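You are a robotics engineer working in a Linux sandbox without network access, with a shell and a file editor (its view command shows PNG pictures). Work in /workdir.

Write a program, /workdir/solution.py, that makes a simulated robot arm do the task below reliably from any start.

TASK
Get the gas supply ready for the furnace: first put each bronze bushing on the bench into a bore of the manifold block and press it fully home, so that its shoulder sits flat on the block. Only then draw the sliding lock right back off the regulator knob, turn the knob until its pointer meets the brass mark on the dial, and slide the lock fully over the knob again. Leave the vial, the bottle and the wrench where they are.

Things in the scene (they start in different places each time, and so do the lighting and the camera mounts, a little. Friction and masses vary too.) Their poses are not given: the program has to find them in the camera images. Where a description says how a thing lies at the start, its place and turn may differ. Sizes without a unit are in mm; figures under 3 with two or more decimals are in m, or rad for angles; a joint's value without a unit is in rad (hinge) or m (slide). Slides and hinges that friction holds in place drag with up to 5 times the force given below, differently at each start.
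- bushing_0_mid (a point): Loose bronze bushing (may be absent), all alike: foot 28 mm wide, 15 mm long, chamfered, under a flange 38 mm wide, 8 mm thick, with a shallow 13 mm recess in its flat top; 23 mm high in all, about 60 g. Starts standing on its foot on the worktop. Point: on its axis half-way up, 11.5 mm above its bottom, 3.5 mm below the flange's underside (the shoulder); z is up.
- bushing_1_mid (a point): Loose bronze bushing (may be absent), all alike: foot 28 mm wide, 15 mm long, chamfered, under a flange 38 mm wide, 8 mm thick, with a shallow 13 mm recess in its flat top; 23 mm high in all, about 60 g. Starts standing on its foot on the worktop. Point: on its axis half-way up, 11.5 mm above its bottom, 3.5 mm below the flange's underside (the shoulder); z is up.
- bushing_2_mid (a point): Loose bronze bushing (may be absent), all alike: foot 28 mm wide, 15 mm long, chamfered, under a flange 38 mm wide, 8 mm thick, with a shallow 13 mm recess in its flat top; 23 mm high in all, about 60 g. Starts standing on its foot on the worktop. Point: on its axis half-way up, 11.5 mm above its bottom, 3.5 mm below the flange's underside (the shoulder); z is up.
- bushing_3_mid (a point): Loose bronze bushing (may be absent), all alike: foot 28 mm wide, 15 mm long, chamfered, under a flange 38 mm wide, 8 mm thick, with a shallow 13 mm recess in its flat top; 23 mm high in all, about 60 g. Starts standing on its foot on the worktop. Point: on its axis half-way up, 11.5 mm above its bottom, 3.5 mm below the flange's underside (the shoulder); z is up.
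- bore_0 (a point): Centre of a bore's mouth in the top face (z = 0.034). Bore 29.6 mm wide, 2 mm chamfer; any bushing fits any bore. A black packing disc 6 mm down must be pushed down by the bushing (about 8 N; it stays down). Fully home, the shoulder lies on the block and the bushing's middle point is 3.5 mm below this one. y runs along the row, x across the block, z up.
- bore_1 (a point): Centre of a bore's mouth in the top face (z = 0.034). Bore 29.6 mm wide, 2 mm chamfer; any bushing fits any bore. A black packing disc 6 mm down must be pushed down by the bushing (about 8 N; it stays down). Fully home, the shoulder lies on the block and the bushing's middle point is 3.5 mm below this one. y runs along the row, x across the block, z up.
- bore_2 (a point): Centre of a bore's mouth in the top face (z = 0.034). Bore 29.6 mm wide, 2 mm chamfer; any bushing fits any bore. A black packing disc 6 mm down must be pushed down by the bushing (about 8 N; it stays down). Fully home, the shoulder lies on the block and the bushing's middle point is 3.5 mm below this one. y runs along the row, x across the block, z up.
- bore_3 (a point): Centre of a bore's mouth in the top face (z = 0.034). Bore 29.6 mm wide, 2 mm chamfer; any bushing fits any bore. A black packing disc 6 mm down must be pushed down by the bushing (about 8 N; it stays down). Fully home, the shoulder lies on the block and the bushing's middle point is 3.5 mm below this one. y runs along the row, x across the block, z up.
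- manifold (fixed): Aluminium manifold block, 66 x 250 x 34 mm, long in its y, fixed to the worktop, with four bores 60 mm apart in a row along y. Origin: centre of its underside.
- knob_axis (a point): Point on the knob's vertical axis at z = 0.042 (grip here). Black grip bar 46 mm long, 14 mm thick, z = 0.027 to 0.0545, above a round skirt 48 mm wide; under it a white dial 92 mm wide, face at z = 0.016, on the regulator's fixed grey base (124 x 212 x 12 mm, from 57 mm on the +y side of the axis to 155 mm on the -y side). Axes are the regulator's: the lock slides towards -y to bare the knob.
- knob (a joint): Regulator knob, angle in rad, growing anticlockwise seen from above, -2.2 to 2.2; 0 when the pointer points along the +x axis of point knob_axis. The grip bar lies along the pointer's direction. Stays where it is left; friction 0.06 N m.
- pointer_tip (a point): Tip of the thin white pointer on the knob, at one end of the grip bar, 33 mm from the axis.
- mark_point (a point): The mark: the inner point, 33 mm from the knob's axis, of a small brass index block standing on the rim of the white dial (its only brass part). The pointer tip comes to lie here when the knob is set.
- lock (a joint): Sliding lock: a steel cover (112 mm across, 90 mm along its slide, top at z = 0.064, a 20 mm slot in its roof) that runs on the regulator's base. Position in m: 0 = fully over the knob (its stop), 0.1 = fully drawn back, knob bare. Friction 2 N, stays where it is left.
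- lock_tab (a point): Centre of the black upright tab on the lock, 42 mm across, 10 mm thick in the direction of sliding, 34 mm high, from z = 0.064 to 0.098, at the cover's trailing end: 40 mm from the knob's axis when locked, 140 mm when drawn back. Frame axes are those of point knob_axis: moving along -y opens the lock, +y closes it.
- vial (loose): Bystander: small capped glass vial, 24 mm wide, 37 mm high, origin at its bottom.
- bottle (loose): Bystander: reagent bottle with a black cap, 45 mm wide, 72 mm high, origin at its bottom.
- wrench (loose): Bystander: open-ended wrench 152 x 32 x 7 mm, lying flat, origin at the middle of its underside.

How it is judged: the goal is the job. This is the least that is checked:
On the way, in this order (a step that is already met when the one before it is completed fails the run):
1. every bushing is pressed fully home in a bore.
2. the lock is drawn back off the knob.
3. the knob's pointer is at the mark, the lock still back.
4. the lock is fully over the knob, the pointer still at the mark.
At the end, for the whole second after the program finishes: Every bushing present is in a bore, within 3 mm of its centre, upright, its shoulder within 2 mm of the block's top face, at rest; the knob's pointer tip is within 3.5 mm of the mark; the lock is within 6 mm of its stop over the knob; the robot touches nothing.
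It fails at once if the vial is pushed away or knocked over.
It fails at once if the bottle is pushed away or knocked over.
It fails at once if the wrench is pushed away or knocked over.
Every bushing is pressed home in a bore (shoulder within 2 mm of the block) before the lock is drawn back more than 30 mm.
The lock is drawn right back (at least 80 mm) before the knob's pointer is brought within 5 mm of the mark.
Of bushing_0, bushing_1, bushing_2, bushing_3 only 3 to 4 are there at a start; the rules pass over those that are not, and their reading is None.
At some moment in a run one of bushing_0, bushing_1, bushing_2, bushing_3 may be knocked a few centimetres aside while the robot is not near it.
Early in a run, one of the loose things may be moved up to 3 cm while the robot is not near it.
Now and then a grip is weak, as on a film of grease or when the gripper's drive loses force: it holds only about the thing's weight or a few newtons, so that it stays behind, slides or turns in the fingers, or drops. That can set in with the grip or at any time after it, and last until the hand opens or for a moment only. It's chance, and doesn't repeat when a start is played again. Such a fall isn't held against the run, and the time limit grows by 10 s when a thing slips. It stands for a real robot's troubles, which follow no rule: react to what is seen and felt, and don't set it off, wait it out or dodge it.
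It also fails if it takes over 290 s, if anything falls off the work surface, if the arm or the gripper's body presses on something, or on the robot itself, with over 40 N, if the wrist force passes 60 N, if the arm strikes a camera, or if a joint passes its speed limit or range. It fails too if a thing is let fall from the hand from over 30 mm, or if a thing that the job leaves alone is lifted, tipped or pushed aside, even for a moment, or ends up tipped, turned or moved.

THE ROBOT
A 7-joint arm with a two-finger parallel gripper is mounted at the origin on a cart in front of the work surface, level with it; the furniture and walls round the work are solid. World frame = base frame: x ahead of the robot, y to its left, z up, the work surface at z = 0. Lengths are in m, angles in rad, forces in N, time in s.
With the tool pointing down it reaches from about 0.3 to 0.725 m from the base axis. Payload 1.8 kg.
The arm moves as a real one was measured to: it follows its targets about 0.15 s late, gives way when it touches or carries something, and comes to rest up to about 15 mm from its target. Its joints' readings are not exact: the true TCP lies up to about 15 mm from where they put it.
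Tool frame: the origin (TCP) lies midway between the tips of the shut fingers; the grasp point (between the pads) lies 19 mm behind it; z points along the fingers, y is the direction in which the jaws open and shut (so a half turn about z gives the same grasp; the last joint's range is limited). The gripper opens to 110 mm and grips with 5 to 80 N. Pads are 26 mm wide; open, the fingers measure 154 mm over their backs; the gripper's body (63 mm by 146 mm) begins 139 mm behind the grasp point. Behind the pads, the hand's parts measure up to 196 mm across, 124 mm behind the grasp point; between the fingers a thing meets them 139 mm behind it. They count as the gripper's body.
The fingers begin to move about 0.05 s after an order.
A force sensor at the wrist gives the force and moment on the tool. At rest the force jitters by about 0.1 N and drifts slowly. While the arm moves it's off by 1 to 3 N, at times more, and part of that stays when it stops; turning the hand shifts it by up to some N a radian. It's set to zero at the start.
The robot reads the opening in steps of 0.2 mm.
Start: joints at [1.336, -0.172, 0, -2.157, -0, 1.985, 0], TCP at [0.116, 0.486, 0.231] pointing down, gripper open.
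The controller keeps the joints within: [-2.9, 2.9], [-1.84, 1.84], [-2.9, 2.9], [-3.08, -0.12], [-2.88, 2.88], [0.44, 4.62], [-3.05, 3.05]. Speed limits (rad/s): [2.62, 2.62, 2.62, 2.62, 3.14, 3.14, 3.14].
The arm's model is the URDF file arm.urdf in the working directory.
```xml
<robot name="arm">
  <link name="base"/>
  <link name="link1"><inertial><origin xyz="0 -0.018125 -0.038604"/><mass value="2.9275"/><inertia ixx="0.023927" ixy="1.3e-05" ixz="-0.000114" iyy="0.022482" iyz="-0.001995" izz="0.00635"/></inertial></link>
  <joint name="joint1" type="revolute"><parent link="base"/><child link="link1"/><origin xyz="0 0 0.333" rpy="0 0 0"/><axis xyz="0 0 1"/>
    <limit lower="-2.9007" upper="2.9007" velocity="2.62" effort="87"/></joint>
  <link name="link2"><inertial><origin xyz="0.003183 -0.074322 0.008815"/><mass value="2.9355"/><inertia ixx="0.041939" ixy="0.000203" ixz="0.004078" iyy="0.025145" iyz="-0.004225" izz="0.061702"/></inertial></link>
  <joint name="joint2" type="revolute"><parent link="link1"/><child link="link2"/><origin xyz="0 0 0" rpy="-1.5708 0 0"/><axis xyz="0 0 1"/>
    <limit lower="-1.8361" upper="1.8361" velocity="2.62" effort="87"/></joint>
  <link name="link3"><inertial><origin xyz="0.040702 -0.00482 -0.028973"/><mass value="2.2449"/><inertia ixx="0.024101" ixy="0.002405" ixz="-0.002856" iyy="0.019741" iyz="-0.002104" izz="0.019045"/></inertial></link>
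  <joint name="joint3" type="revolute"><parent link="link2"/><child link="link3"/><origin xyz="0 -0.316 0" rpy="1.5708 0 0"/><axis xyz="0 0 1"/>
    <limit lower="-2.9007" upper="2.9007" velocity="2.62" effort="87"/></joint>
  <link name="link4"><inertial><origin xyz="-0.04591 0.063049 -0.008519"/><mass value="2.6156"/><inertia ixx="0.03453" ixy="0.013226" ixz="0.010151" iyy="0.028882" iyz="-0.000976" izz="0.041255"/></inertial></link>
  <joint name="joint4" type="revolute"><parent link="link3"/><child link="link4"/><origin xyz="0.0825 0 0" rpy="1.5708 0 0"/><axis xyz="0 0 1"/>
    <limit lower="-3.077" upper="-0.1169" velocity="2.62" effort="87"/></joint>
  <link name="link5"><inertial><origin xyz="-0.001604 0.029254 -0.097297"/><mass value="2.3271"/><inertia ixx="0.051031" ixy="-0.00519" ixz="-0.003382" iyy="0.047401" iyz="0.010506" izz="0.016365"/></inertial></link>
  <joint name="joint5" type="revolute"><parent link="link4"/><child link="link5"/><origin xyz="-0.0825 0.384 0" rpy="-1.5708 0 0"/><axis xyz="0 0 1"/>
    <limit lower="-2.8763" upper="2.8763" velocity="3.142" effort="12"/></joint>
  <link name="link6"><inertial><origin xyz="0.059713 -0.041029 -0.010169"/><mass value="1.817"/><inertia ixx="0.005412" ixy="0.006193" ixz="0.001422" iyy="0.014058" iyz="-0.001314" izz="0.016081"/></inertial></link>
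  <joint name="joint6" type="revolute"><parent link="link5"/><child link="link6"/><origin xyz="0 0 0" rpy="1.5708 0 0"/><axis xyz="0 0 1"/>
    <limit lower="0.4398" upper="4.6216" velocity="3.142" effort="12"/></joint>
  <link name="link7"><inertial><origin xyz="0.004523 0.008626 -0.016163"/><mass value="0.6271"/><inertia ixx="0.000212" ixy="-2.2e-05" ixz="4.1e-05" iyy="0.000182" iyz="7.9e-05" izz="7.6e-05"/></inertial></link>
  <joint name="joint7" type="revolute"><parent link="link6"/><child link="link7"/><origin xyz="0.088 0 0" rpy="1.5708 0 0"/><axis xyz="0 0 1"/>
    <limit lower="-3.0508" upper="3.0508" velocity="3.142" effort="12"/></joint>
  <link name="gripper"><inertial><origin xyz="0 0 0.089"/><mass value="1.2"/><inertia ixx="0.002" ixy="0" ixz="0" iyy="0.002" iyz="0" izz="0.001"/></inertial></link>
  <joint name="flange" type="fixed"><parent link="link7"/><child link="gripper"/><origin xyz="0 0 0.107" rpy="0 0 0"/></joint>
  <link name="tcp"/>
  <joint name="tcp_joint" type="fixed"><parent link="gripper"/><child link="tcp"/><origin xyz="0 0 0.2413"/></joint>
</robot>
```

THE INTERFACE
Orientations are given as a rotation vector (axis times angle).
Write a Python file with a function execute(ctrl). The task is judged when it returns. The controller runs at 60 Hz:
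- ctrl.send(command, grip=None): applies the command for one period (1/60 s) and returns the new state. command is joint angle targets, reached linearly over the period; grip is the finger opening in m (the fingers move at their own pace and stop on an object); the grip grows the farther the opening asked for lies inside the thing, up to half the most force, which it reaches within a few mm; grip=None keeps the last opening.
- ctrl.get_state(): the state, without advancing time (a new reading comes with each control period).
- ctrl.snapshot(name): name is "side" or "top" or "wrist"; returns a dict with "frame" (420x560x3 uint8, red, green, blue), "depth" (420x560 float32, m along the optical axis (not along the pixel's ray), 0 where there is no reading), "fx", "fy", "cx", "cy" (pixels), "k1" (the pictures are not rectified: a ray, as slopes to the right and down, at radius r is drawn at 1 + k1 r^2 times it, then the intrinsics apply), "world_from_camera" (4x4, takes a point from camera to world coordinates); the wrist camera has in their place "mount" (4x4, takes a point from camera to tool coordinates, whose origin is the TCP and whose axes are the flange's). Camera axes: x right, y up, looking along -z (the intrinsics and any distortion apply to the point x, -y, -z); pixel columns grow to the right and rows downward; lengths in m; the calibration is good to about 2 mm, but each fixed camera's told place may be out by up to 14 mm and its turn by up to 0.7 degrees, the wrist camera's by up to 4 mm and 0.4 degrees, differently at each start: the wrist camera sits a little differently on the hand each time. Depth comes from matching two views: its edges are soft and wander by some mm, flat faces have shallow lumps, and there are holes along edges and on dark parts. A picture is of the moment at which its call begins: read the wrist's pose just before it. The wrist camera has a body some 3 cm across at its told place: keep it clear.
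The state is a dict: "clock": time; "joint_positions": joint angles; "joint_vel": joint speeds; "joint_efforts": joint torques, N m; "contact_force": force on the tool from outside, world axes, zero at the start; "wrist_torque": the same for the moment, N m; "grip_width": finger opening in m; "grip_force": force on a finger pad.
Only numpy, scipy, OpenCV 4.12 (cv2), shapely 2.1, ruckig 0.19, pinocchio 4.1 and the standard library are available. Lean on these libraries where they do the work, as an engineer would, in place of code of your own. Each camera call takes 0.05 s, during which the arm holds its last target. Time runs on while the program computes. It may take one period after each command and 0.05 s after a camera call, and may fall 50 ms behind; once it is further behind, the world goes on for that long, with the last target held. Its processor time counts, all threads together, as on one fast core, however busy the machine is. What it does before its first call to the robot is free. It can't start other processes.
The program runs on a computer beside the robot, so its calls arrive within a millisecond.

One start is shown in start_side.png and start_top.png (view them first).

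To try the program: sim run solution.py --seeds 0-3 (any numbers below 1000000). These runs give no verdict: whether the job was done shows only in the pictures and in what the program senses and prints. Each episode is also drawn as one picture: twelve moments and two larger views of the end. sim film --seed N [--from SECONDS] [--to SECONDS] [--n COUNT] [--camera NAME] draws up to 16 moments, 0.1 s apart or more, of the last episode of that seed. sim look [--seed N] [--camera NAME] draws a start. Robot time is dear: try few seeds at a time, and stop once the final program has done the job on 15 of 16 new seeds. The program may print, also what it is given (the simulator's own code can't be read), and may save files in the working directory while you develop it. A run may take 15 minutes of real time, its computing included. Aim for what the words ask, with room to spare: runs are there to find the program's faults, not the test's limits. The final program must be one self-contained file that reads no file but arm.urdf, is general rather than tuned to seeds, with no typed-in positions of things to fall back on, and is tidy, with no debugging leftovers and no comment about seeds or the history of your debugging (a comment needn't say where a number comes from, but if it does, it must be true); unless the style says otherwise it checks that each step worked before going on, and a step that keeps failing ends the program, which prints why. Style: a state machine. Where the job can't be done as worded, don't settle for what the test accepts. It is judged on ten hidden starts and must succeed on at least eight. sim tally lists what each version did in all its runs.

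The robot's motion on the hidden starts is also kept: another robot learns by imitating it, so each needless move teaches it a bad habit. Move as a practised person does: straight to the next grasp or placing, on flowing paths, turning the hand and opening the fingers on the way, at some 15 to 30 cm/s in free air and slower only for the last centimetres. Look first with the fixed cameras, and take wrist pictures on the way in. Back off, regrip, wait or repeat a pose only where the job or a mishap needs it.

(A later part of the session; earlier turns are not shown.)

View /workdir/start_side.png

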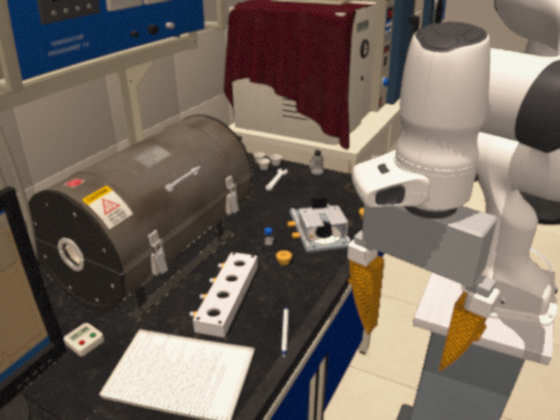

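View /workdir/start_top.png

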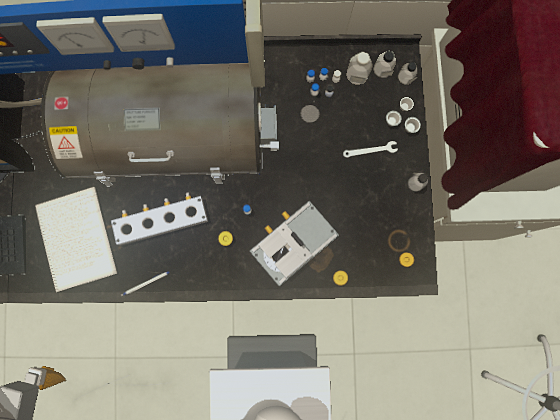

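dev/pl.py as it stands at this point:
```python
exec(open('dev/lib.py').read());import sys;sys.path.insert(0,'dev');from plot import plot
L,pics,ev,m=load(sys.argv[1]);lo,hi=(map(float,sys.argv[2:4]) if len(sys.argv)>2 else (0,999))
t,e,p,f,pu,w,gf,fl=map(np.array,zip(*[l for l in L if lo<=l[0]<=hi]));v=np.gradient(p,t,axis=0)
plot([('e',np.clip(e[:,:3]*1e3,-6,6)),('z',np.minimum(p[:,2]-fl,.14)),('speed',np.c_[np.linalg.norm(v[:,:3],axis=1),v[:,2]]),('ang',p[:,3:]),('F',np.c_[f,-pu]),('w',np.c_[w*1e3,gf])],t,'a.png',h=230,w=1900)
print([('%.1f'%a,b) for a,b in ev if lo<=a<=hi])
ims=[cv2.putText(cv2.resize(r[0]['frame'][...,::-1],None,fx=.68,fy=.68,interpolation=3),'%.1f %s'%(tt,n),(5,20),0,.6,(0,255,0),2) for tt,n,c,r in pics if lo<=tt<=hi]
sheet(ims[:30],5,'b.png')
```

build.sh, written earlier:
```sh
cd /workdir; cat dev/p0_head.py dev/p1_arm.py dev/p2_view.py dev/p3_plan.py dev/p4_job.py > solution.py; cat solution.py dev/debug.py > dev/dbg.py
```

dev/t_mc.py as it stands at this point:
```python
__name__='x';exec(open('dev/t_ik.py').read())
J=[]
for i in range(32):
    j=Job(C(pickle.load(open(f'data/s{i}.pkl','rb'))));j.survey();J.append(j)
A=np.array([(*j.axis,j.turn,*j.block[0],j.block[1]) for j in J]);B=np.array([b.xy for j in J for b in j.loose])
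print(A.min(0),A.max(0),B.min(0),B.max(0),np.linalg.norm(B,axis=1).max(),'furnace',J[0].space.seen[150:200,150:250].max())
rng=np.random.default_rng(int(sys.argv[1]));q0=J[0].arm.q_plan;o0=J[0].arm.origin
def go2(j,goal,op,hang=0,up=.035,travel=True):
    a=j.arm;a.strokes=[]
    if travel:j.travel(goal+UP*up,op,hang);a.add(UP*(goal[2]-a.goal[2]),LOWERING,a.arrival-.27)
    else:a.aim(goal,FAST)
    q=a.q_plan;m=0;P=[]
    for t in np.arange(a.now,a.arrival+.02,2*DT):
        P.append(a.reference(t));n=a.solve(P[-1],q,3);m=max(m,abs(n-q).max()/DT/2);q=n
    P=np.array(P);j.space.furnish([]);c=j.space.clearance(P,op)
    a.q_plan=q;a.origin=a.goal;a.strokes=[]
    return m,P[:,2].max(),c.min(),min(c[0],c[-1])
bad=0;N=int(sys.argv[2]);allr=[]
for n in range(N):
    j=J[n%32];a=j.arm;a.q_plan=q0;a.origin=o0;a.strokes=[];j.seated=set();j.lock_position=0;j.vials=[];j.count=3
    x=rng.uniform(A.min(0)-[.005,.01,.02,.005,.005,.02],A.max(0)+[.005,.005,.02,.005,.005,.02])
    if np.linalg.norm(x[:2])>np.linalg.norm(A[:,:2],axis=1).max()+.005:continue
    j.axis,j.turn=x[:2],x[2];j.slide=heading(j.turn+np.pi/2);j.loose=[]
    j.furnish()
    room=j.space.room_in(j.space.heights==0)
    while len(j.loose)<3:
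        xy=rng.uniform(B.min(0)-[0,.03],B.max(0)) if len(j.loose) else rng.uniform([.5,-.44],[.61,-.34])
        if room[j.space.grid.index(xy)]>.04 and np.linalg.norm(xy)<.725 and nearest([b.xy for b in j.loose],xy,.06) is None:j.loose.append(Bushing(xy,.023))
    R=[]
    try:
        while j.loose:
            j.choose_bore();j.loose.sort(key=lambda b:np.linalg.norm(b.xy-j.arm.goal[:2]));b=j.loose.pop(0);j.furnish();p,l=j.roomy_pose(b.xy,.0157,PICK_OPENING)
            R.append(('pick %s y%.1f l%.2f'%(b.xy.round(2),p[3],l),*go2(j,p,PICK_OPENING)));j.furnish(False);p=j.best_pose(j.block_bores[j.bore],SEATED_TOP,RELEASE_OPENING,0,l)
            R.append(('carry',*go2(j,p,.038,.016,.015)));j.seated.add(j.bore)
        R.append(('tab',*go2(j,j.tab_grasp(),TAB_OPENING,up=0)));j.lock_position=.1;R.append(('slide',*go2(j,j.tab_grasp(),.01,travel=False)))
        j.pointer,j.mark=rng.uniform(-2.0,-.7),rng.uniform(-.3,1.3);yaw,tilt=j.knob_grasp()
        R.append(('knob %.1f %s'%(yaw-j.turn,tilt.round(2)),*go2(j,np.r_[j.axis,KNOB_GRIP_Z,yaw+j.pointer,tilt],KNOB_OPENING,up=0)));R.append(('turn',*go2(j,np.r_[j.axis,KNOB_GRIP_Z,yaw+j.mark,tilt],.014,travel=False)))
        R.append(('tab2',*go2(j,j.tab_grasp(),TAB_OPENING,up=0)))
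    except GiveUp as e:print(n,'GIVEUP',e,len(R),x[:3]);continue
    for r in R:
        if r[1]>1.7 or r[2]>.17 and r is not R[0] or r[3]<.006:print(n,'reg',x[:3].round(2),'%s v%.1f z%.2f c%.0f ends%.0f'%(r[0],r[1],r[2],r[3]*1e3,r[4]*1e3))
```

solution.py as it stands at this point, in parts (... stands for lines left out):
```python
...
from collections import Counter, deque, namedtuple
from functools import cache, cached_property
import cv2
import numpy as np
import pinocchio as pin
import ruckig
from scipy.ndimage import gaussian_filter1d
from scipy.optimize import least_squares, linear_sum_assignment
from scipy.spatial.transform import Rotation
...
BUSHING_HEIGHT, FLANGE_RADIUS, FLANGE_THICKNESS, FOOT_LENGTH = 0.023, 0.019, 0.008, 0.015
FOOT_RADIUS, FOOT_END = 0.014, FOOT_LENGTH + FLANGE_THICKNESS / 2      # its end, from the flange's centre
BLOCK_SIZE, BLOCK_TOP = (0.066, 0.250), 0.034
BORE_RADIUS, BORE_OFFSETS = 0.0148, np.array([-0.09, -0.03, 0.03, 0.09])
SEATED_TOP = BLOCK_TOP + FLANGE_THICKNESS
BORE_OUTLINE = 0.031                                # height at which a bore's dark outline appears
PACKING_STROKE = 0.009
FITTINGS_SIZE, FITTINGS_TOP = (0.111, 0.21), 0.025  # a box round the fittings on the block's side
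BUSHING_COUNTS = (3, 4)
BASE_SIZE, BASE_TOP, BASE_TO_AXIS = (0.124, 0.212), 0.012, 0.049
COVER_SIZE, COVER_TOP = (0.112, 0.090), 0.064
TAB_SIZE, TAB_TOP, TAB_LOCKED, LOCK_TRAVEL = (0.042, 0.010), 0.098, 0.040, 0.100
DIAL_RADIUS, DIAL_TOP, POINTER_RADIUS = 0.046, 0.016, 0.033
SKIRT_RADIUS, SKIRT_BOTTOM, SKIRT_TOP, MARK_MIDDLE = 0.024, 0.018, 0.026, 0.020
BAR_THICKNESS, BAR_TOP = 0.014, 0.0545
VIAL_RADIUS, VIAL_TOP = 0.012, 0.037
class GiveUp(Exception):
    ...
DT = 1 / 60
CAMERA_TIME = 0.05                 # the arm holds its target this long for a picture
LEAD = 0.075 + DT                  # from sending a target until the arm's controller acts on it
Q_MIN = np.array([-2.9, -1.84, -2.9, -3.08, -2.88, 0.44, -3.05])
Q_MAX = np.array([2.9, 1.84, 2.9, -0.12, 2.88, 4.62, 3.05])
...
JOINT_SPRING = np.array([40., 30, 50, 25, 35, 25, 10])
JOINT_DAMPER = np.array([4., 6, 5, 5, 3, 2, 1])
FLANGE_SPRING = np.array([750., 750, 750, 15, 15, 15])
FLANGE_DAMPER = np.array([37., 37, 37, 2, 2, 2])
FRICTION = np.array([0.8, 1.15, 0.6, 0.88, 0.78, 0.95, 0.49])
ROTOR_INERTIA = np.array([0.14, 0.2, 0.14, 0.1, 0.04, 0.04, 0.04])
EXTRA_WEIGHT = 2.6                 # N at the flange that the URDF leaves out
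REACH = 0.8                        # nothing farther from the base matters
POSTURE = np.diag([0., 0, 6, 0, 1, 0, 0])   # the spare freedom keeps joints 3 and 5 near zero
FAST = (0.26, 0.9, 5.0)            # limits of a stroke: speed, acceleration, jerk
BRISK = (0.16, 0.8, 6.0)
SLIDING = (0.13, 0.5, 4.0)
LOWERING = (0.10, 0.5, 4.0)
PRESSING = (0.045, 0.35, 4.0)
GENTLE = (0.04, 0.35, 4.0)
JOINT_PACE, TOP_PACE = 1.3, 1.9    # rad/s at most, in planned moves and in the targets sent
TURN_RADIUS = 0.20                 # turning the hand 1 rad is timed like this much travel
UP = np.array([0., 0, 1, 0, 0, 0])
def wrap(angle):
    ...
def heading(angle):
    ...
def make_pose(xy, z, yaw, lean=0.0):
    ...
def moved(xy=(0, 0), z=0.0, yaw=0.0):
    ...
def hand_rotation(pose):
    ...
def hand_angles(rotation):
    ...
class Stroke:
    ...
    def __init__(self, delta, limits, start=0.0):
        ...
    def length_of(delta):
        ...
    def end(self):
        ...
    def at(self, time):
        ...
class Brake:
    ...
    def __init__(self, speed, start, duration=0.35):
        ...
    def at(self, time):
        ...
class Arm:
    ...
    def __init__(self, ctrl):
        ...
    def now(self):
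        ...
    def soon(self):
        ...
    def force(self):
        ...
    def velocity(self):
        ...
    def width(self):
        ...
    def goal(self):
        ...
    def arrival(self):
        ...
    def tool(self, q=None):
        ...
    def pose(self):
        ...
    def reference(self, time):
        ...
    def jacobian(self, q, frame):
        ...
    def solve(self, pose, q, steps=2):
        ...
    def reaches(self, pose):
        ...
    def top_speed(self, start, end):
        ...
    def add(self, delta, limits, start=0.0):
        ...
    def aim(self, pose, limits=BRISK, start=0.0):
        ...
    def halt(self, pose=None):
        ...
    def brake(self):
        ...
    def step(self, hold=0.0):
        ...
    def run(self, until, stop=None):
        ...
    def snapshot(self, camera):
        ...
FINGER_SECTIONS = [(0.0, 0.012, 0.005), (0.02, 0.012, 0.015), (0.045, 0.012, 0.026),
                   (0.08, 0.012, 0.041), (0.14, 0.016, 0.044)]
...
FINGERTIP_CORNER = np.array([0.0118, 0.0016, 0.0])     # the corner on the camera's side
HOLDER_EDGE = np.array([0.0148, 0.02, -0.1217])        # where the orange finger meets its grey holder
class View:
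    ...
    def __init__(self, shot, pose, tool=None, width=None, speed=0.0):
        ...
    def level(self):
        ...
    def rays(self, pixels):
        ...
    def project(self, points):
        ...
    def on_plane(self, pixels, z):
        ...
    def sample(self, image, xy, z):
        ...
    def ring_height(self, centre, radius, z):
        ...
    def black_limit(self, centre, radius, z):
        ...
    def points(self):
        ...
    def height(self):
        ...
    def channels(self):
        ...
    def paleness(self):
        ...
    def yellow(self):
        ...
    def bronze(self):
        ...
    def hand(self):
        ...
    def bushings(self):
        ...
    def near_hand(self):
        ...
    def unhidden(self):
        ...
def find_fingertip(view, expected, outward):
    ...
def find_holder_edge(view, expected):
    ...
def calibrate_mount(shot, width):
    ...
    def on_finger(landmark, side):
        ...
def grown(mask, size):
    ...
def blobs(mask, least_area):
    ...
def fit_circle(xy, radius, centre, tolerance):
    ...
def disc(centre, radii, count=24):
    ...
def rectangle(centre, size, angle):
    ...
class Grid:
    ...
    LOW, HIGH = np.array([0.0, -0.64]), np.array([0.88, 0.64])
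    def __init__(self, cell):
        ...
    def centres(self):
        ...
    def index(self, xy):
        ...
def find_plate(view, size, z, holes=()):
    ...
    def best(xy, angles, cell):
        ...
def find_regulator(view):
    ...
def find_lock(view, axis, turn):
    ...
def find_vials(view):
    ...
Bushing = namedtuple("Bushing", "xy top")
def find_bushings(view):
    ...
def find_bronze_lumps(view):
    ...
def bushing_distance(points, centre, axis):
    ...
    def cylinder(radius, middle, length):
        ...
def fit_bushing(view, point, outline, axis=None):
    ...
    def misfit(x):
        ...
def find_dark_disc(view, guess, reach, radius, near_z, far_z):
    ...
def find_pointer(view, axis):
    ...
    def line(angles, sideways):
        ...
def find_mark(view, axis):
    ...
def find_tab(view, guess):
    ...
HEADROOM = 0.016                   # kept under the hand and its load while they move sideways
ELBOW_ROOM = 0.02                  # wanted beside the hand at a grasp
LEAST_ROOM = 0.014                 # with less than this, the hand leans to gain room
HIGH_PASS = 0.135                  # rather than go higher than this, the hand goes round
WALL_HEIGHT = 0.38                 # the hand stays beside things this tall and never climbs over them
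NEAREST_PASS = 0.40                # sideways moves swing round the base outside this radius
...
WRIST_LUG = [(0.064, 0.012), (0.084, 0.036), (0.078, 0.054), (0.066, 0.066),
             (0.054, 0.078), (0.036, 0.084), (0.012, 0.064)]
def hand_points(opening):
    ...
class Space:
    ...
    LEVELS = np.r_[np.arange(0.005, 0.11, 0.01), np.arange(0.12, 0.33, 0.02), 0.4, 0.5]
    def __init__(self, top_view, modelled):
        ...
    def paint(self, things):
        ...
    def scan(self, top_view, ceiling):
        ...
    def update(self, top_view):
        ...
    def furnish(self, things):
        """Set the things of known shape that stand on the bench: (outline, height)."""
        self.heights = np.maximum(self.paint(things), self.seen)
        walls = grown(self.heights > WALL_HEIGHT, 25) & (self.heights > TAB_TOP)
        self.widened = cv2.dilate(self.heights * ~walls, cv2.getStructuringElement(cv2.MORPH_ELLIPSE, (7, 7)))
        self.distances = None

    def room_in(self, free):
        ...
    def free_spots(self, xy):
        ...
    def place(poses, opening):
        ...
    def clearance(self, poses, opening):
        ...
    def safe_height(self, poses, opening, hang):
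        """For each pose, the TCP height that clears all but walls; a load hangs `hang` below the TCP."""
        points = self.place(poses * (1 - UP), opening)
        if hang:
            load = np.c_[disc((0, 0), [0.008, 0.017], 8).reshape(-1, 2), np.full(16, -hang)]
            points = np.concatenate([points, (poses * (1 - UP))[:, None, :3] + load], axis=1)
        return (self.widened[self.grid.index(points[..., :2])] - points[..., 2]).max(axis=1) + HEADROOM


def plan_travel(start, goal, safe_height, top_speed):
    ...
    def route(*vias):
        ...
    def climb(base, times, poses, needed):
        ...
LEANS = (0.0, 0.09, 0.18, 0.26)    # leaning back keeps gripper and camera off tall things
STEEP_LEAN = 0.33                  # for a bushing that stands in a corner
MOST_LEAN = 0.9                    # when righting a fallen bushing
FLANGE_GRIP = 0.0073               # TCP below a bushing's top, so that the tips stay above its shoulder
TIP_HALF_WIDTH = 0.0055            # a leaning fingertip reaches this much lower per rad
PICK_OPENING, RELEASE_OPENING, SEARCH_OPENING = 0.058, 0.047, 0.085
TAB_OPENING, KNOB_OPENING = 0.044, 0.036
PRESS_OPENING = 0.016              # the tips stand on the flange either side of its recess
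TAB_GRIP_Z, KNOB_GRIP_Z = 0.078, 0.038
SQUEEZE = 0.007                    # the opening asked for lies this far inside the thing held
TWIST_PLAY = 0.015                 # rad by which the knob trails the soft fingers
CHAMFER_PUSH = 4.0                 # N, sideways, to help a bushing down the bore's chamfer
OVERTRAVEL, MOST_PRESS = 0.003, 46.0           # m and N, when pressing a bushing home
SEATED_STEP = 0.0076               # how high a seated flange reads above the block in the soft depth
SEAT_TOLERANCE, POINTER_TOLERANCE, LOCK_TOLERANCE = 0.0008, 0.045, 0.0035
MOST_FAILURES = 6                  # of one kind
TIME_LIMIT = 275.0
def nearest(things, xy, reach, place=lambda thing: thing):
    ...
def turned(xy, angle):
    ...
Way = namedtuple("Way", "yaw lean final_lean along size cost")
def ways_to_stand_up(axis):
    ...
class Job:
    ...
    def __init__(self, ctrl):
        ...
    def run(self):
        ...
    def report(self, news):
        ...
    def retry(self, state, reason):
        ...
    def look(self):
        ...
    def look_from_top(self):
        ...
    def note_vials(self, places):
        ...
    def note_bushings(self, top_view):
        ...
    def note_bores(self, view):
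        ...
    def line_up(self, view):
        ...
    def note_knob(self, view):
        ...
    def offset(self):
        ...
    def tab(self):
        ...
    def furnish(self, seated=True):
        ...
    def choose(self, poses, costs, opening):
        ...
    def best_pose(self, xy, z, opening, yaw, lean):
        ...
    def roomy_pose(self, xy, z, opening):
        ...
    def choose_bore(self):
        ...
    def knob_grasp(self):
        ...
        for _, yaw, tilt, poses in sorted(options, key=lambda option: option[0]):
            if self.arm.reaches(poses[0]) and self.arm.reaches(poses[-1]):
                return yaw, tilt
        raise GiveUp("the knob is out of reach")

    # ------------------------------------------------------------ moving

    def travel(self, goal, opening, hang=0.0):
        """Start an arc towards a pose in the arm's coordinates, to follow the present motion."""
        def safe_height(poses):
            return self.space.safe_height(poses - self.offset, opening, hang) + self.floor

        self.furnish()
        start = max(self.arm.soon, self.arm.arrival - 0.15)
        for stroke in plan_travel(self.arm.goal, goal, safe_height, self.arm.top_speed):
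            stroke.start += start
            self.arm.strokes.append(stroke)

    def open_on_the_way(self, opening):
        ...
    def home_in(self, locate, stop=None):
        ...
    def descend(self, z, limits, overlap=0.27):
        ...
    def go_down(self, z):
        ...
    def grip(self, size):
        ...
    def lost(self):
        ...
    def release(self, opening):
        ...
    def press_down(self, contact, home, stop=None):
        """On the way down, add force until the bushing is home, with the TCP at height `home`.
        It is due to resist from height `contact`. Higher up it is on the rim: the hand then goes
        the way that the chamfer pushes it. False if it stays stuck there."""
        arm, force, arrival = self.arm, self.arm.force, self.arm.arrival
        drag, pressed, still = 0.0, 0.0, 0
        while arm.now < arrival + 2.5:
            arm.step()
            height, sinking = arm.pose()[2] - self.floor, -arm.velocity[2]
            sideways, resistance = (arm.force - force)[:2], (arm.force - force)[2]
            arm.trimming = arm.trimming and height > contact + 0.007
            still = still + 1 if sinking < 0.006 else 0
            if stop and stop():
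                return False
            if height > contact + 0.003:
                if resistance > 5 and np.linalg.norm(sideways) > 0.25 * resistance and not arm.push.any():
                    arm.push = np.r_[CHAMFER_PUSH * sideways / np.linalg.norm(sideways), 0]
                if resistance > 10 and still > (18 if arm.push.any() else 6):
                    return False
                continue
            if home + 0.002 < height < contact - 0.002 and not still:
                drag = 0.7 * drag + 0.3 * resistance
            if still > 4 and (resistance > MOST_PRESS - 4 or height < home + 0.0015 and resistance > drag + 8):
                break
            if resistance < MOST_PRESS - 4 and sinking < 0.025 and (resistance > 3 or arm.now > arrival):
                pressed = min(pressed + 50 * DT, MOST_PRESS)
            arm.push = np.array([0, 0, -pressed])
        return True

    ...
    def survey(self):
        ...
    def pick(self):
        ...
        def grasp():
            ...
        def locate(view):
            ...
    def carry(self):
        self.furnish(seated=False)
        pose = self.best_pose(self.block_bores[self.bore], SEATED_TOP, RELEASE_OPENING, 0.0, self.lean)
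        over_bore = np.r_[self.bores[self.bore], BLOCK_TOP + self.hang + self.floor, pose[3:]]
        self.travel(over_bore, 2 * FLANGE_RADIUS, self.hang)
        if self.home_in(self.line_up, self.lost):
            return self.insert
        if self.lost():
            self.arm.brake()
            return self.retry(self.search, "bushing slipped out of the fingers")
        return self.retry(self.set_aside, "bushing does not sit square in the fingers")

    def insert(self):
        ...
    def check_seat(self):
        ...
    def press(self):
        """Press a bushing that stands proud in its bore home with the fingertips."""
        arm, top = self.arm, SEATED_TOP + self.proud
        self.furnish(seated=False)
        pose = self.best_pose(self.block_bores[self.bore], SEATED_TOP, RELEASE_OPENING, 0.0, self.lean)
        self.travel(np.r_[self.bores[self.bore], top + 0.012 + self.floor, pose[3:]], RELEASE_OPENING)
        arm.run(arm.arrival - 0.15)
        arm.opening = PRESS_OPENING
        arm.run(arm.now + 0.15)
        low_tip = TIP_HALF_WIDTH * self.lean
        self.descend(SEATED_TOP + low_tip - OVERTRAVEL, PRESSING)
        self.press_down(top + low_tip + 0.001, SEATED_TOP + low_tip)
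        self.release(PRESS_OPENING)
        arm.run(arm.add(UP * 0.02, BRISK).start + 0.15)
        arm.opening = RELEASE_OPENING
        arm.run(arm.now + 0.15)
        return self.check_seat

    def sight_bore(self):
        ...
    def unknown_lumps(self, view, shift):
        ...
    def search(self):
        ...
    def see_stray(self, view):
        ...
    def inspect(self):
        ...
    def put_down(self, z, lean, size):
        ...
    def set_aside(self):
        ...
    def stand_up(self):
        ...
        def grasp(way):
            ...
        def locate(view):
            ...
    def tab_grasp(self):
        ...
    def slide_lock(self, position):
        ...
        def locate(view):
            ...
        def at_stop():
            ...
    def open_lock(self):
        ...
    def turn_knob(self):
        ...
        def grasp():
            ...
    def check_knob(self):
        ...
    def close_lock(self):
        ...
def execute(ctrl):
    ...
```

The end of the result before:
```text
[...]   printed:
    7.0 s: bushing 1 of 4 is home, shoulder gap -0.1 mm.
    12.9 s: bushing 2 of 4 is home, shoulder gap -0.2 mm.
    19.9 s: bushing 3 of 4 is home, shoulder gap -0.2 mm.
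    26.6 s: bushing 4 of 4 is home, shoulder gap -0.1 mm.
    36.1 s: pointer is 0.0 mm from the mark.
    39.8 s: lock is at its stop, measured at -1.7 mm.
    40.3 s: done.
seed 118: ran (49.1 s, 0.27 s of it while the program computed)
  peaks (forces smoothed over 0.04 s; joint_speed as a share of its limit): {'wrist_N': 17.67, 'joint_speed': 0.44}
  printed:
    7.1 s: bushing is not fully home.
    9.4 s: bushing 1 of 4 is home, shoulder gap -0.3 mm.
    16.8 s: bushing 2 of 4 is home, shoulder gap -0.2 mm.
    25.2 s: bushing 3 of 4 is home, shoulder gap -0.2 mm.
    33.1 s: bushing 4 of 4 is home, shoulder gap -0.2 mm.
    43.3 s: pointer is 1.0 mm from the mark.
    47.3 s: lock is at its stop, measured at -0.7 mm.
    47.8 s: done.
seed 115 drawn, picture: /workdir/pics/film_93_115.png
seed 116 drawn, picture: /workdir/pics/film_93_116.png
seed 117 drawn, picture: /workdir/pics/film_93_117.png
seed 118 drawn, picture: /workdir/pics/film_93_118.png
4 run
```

```bash
cd /workdir && sim run solution.py --seeds 119-122
```

```text
seed 119: ran (41.79 s, 0.34 s of it while the program computed)
  peaks (forces smoothed over 0.04 s; joint_speed as a share of its limit): {'wrist_N': 17.81, 'joint_speed': 0.44}
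  printed:
    6.7 s: bushing 1 of 3 is home, shoulder gap 0.0 mm.
    10.4 s: bushing slipped out of the fingers.
    17.5 s: bushing 2 of 3 is home, shoulder gap -0.2 mm.
    25.1 s: bushing 3 of 3 is home, shoulder gap -0.2 mm.
    36.0 s: pointer is 0.8 mm from the mark.
    40.0 s: lock is at its stop, measured at -1.8 mm.
    40.5 s: done.
seed 120: ran (35.47 s, 0.27 s of it while the program computed)
  peaks (forces smoothed over 0.04 s; joint_speed as a share of its limit): {'wrist_N': 17.84, 'joint_speed': 0.45}
  printed:
    6.3 s: bushing 1 of 3 is home, shoulder gap -0.1 mm.
    12.3 s: bushing 2 of 3 is home, shoulder gap -0.2 mm.
    20.5 s: bushing 3 of 3 is home, shoulder gap -0.2 mm.
    30.1 s: pointer is 0.2 mm from the mark.
    33.6 s: lock is at its stop, measured at -1.1 mm.
    34.2 s: done.
seed 121: ran (38.66 s, 0.29 s of it while the program computed)
  peaks (forces smoothed over 0.04 s; joint_speed as a share of its limit): {'wrist_N': 37.44, 'joint_speed': 0.41}
  printed:
    6.2 s: bushing 1 of 3 is home, shoulder gap -0.3 mm.
    16.9 s: bushing 2 of 3 is home, shoulder gap -0.2 mm.
    24.1 s: bushing 3 of 3 is home, shoulder gap -0.1 mm.
    33.3 s: pointer is 0.3 mm from the mark.
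    36.8 s: lock is at its stop, measured at -1.6 mm.
    37.4 s: done.
seed 122: ran (36.03 s, 0.26 s of it while the program computed)
  peaks (forces smoothed over 0.04 s; joint_speed as a share of its limit): {'wrist_N': 17.8, 'joint_speed': 0.41}
  printed:
    7.1 s: bushing 1 of 3 is home, shoulder gap 0.1 mm.
    13.9 s: bushing 2 of 3 is home, shoulder gap -0.1 mm.
    20.8 s: bushing 3 of 3 is home, shoulder gap 0.1 mm.
    30.8 s: pointer is 0.2 mm from the mark.
    34.2 s: lock is at its stop, measured at -1.8 mm.
    34.7 s: done.
seed 119 drawn, picture: /workdir/pics/film_97_119.png
seed 120 drawn, picture: /workdir/pics/film_97_120.png
seed 121 drawn, picture: /workdir/pics/film_97_121.png
seed 122 drawn, picture: /workdir/pics/film_97_122.png
4 run
```

```bash
cd /workdir && md5sum solution.py; sim film --seed 121 --from 7 --to 15 --n 16; cp $(ls -t pics/part_*_121.png | head -1) c.png
```

View /workdir/c.png

```text
46eec62f8c338ed8998827e7d5f5df32  solution.py
picture: /workdir/pics/part_3_121.png
```

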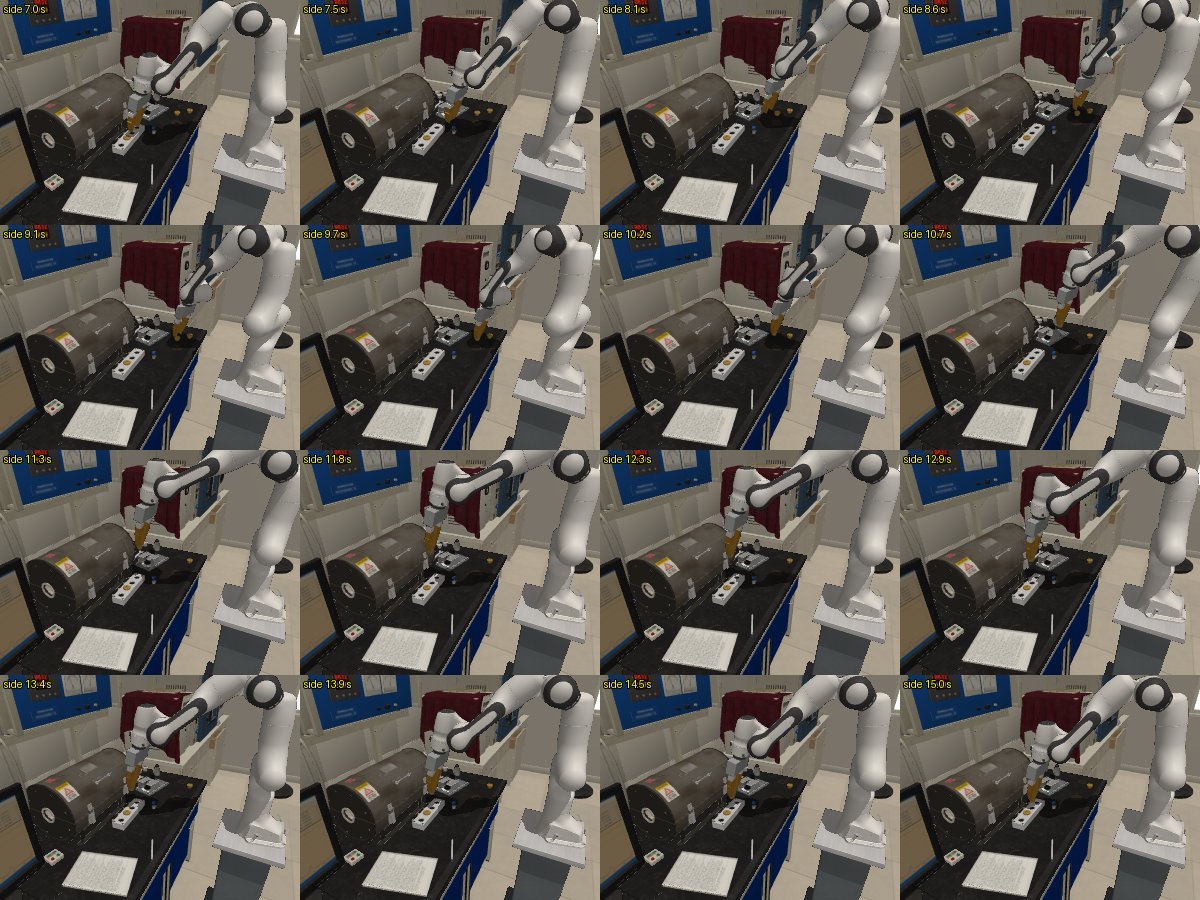

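```bash
cd /workdir && cat > dev/stop.py <<'E'

def TICK(j,ev):
    if j.arm.now>25 and not hasattr(j,'x'):
        j.x=1;raise GiveUp('debug stop')
def HOOK(j):
    t=j.travel
    def travel(goal,op,hang=0.):
        t(goal,op,hang)
        print('  %.1f travel'%j.arm.now,goal,'shift',j.shift,'boreshift',j.bores[j.bore]-j.block_bores[j.bore],'end z %.3f'%(j.arm.goal[2]-j.floor),'room',j.space.clearance((goal-j.offset)[None],op))
    j.travel=travel
E
cat dev/dbg.py dev/stop.py > dev/dbg_stop.py; sim run dev/dbg_stop.py --seeds 121 | tee o.txt; python3 dev/pl.py $(grep -o 'log [0-9]*' o.txt | cut -c5-) 3 25
```

View /workdir/a.png

```text
seed 121: ran (27.05 s, 0.47 s of it while the program computed)
  peaks (forces smoothed over 0.04 s; joint_speed as a share of its limit): {'wrist_N': 37.53, 'joint_speed': 0.4}
  printed:
      0.4 travel [0.4259 0.1002 0.0521 0.116  0.2583 0.0301] shift [0. 0.] boreshift [0. 0.] end z 0.052 room [0.0624]
      3.5 travel [0.607  0.1748 0.0611 0.     0.26   0.    ] shift [ 0.0228 -0.0008] boreshift [0.0202 0.0008] end z 0.067 room [0.0224]
      4.1 big correction carry [ 0.0087 -0.0001 -0.0001  0.    ]
    6.2 s: bushing 1 of 3 is home, shoulder gap -0.2 mm.
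      6.2 seat bore 2 proud -0.2 hang 18.3 lean 0.26 w 32.7 maxF 19 lat 5
      6.2 travel [ 0.4861 -0.2352  0.0639 -0.2369  0.2527 -0.061 ] shift [ 0.0256 -0.    ] boreshift [ 0.0258 -0.    ] end z 0.052 room [0.0824]
      9.6 travel [0.615  0.114  0.0618 0.     0.26   0.    ] shift [ 0.0195 -0.0064] boreshift [ 0.0258 -0.    ] end z 0.236 room [0.0144]
    17.0 s: bushing 2 of 3 is home, shoulder gap -0.3 mm.
      17.0 seat bore 1 proud -0.3 hang 18.3 lean 0.26 w 32.7 maxF 50 lat 13
      17.0 travel [ 0.4197 -0.3065  0.0637 -0.3272  0.2462 -0.0836] shift [ 0.0234 -0.0037] boreshift [ 0.0232 -0.0037] end z 0.052 room [0.163]
      20.6 travel [0.6147 0.0503 0.0616 0.     0.26   0.    ] shift [ 0.0188 -0.0056] boreshift [ 0.0232 -0.0037] end z 0.067 room [0.02]
    24.1 s: bushing 3 of 3 is home, shoulder gap -0.2 mm.
      24.1 seat bore 0 proud -0.2 hang 18.5 lean 0.26 w 32.5 maxF 19 lat 5
      24.1 travel [ 0.6417 -0.2014  0.0895 -0.2508  0.2519 -0.0645] shift [ 0.0257 -0.0024] boreshift [ 0.0257 -0.0024] end z 0.083 room [0.016]
    25.7 s: gave up in state open_lock: debug stop.
      log 32751 trim 0.0 [(0.4333, 'LAG 0.25'), (6.325, 'LAG 0.08'), (17.1, 'LAG 0.08')]
      last [1.6 1.1 1.2] vmax [0.05 0.25 0.01 0.4  0.01 0.12 0.08] 4.40 carry
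seed 121 drawn, picture: /workdir/pics/film_98_121.png
1 run
[('3.5', 'carry'), ('4.5', 'insert'), ('6.1', 'check_seat'), ('6.2', 'pick'), ('6.3', 'LAG 0.08'), ('9.6', 'carry'), ('11.4', 'insert'), ('16.9', 'check_seat'), ('17.0', 'pick'), ('17.1', 'LAG 0.08'), ('20.6', 'carry'), ('22.5', 'insert'), ('24.1', 'check_seat'), ('24.1', 'open_lock')]
```

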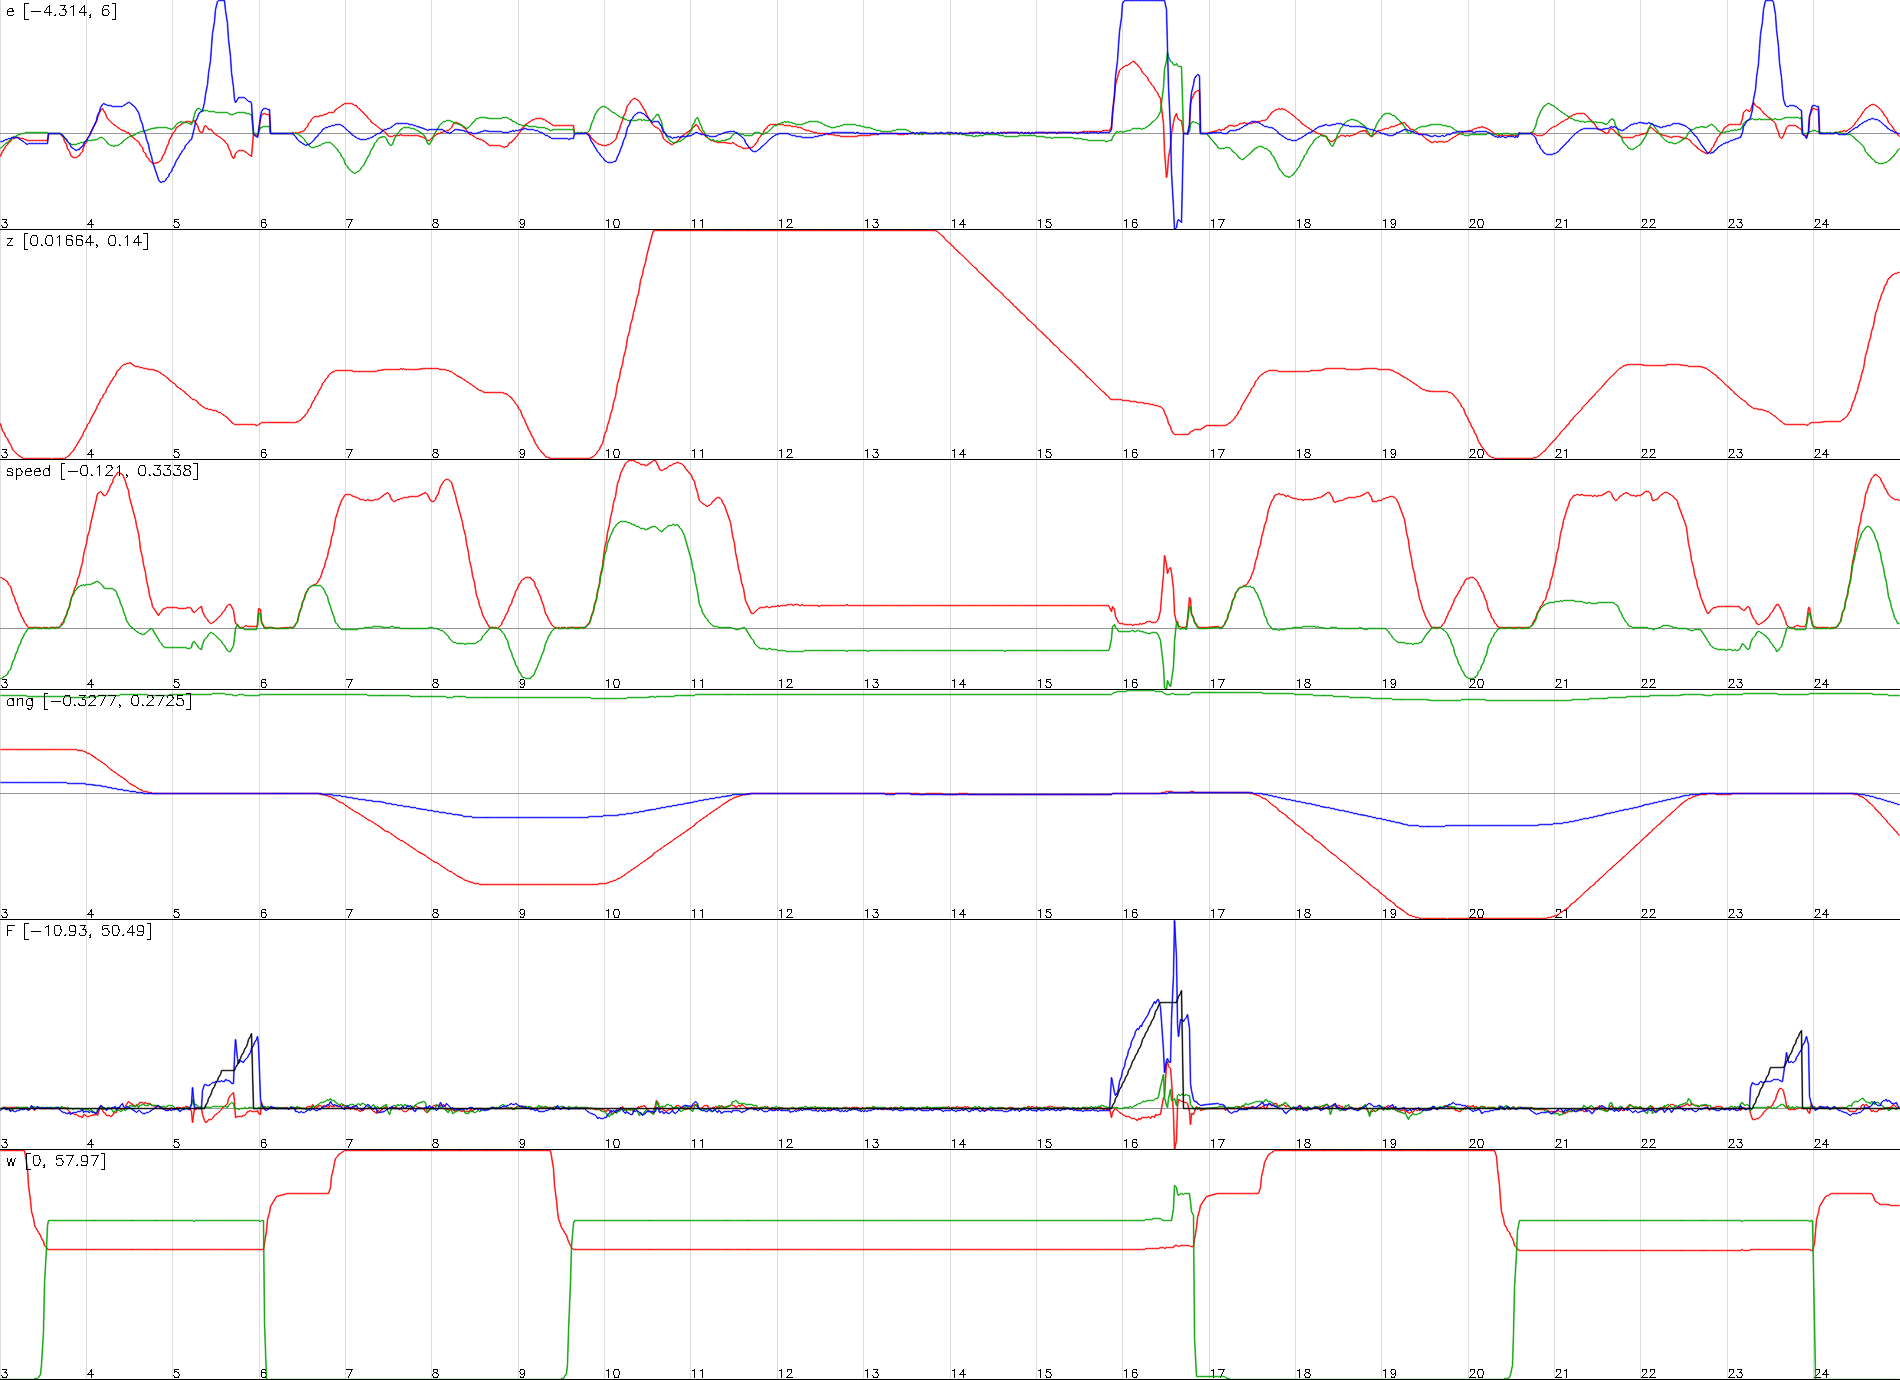

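```bash
cd /workdir && python3 - <<'E'
import pickle,glob,re,os,numpy as np
keys=[f for f in sorted(glob.glob('data/run_*.pkl'),key=os.path.getmtime) if re.fullmatch(r'data/run_\d+.pkl',f)]
for f in keys[-19:]:
    L,n,ev,m=pickle.load(open(f,'rb'));ev=[e for e in ev if 'LAG' not in e[1]];out=[]
    for (t0,a),(t1,b) in zip(ev,ev[1:]):
        if a=='insert' and b=='check_seat':
            S=[l for l in L if t0<l[0]<t1];k=int(np.argmin([l[4] for l in S]));S=S[:k+1]
            z=np.array([l[2][2] for l in S]);F=np.array([l[3][2] for l in S]);contact=z[-1]-S[-1][1][2]+.003+.009
            i=len(F)-1
            while i>0 and F[i-1]-F[0]>3:i-=1
            out.append('%.1f/%.1f'%((z[i]-contact)*1e3,(z[-1]-contact+.009)*1e3))
    print(f[9:-4],out)
E
```

```text
51250 ['-0.3/-0.7', '-0.3/-0.6', '-0.3/-0.6']
72710 ['-1.1/-2.3', '-1.1/-2.1', '-1.5/-2.3']
72207 ['-0.3/-1.1', '-0.7/-1.2', '-0.5/-1.4']
98019 ['-0.9/-1.4', '-0.9/-1.4', '-1.2/-1.7']
78672 ['-1.5/-1.6', '-0.9/-1.2', '-1.6/-1.6', '-1.3/-1.3']
34799 ['-0.9/-1.3', '-1.0/-1.4', '-0.8/-1.4', '-1.7/-1.7']
55989 ['-0.1/-0.5', '-0.4/-0.5', '-0.0/-0.7', '-0.3/-0.7']
43147 ['-1.0/-1.5', '-0.9/-1.4', '-0.6/-1.3', '-1.0/-2.0']
55509 ['-2.3/-3.7', '-0.4/-1.6', '-0.9/-1.9']
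36950 ['-0.7/-1.0', '-1.5/-2.4', '-0.8/-1.9']
14856 ['-1.1/-1.8', '-1.0/-1.8', '-1.6/-2.2']
92952 ['-0.7/-1.1', '-0.4/-1.1', '-0.8/-1.2', '-0.8/-1.1']
48384 ['-0.9/-1.1', '-3.2/-3.9', '-0.9/-1.9']
87616 ['-0.3/-0.9', '-0.3/-1.0', '-0.1/-1.0', '-0.6/-0.9']
72119 ['-0.9/-2.8', '-0.9/-2.0', '-1.0/-2.3', '-1.2/-3.0']
31839 ['-1.3/-2.1', '-2.9/-2.1', '-0.8/-1.7', '-0.6/-2.0']
16790 []
42147 []
32751 ['-1.0/-1.7', '2.8/-7.0', '-1.3/-2.0']
```

```bash
cd /workdir && python3 - <<'E'
exec(open('dev/ed.py').read())
edit('p4_job','''            if height > contact + 0.003:
                if resistance > 5''','''            if height > contact + 0.001:
                if resistance > 5''','self.press_down(top + low_tip + 0.001,','self.press_down(top + low_tip + 0.002,',
'''    def travel(self, goal, opening, hang=0.0):
        """Start an arc towards a pose in the arm's coordinates, to follow the present motion."""
        def safe_height(poses):
            return self.space.safe_height(poses - self.offset, opening, hang) + self.floor
''','''    def travel(self, goal, opening, hang=0.0, final_shift=None):
        """Start an arc towards a pose in the arm's coordinates, to follow the present motion.
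        `final_shift` is the shift that holds at the goal, where that is known."""
        def safe_height(poses):
            offsets = np.linspace(self.offset, final_offset, len(poses))
            return self.space.safe_height(poses - offsets, opening, hang) + self.floor

        final_offset = self.offset if final_shift is None else moved(final_shift, self.floor)''',
'''        self.travel(over_bore, 2 * FLANGE_RADIUS, self.hang)
''','''        self.travel(over_bore, 2 * FLANGE_RADIUS, self.hang, self.bores[self.bore] - self.block_bores[self.bore])
''')
between('p3_plan','        walls = grown','        self.distances = None','''        walls = grown(self.heights > WALL_HEIGHT, 25) & (self.heights > TAB_TOP)
        heights, margin = self.heights * ~walls, cv2.getStructuringElement(cv2.MORPH_ELLIPSE, (7, 7))
        self.widened = cv2.dilate(heights, margin)
        self.low_widened = np.maximum(heights, cv2.dilate(heights * (heights < TAB_TOP + 0.005), margin))
''')
between('p3_plan','        """For each pose, the TCP height','        points = self.place(poses * ','''        """For each pose of a path, the TCP height that clears all but walls; a load hangs `hang` below
        the TCP. Near the path's ends, where the hand has to be anyway, tall things get no margin."""
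''')
edit('p3_plan','''        return (self.widened[self.grid.index(points[..., :2])] - points[..., 2]).max(axis=1) + HEADROOM
''','''        cells = self.grid.index(points[..., :2])
        near_end = np.linalg.norm(poses[:, None, :2] - poses[[0, -1], :2], axis=2).min(axis=1) < 0.04
        heights = np.where(near_end[:, None], self.low_widened[cells], self.widened[cells])
        return (heights - points[..., 2]).max(axis=1) + HEADROOM
''')
E
sh dev/build.sh; awk 'length>120' solution.py; grep -n -A16 'def travel' solution.py
python3 - <<'E'
s=open('dev/t_mc.py').read()
s=s.replace("    j.axis,j.turn=x[:2]","    j.block_bores=BB[n%32]+[rng.uniform(0,.012),rng.uniform(-.03,.03)];j.block=(j.block_bores.mean(0),j.block[1])\n    j.axis,j.turn=x[:2]").replace("bad=0;","BB=[j.block_bores for j in J];bad=0;").replace("    x=rng.uniform(A","    x=A[n%32]#(A").replace("r[2]>.17","r[2]>.15").replace("j.count=3","j.count=3+n//32%2").replace("len(j.loose)<3","len(j.loose)<j.count")
open('dev/t_mc3.py','w').write(s)
E
python3 dev/t_mc3.py 2 160
```

```text
1213:    def travel(self, goal, opening, hang=0.0, final_shift=None):
1214-        """Start an arc towards a pose in the arm's coordinates, to follow the present motion.
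1215-        `final_shift` is the shift that holds at the goal, where that is known."""
1216-        def safe_height(poses):
1217-            offsets = np.linspace(self.offset, final_offset, len(poses))
1218-            return self.space.safe_height(poses - offsets, opening, hang) + self.floor
1219-
1220-        final_offset = self.offset if final_shift is None else moved(final_shift, self.floor)
1221-        self.furnish()
1222-        start = max(self.arm.soon, self.arm.arrival - 0.15)
1223-        for stroke in plan_travel(self.arm.goal, goal, safe_height, self.arm.top_speed):
1224-            stroke.start += start
1225-            self.arm.strokes.append(stroke)
1226-
1227-    def open_on_the_way(self, opening):
1228-        self.arm.run(min(self.arm.now + 0.5, self.arm.arrival - 0.3))
1229-        self.arm.opening = opening
[ 0.5089 -0.2188 -0.6608  0.4525  0.1255 -0.3108] [ 0.6802 -0.0009  0.4492  0.5995  0.305   0.2592] [ 0.3651 -0.4126] [0.6011 0.164 ] 0.713141936817113 furnace 0.5717876
0 reg [ 0.61 -0.21 -0.34] pick [ 0.59 -0.03] y-0.2 l0.00 v0.5 z0.08 c4 ends16
0 reg [ 0.61 -0.21 -0.34] carry v0.5 z0.07 c-4 ends16
139 reg [ 0.53 -0.14 -0.46] pick [ 0.59 -0.04] y-0.0 l0.00 v0.5 z0.08 c-11 ends12
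139 reg [ 0.53 -0.14 -0.46] carry v0.5 z0.08 c-8 ends12
```

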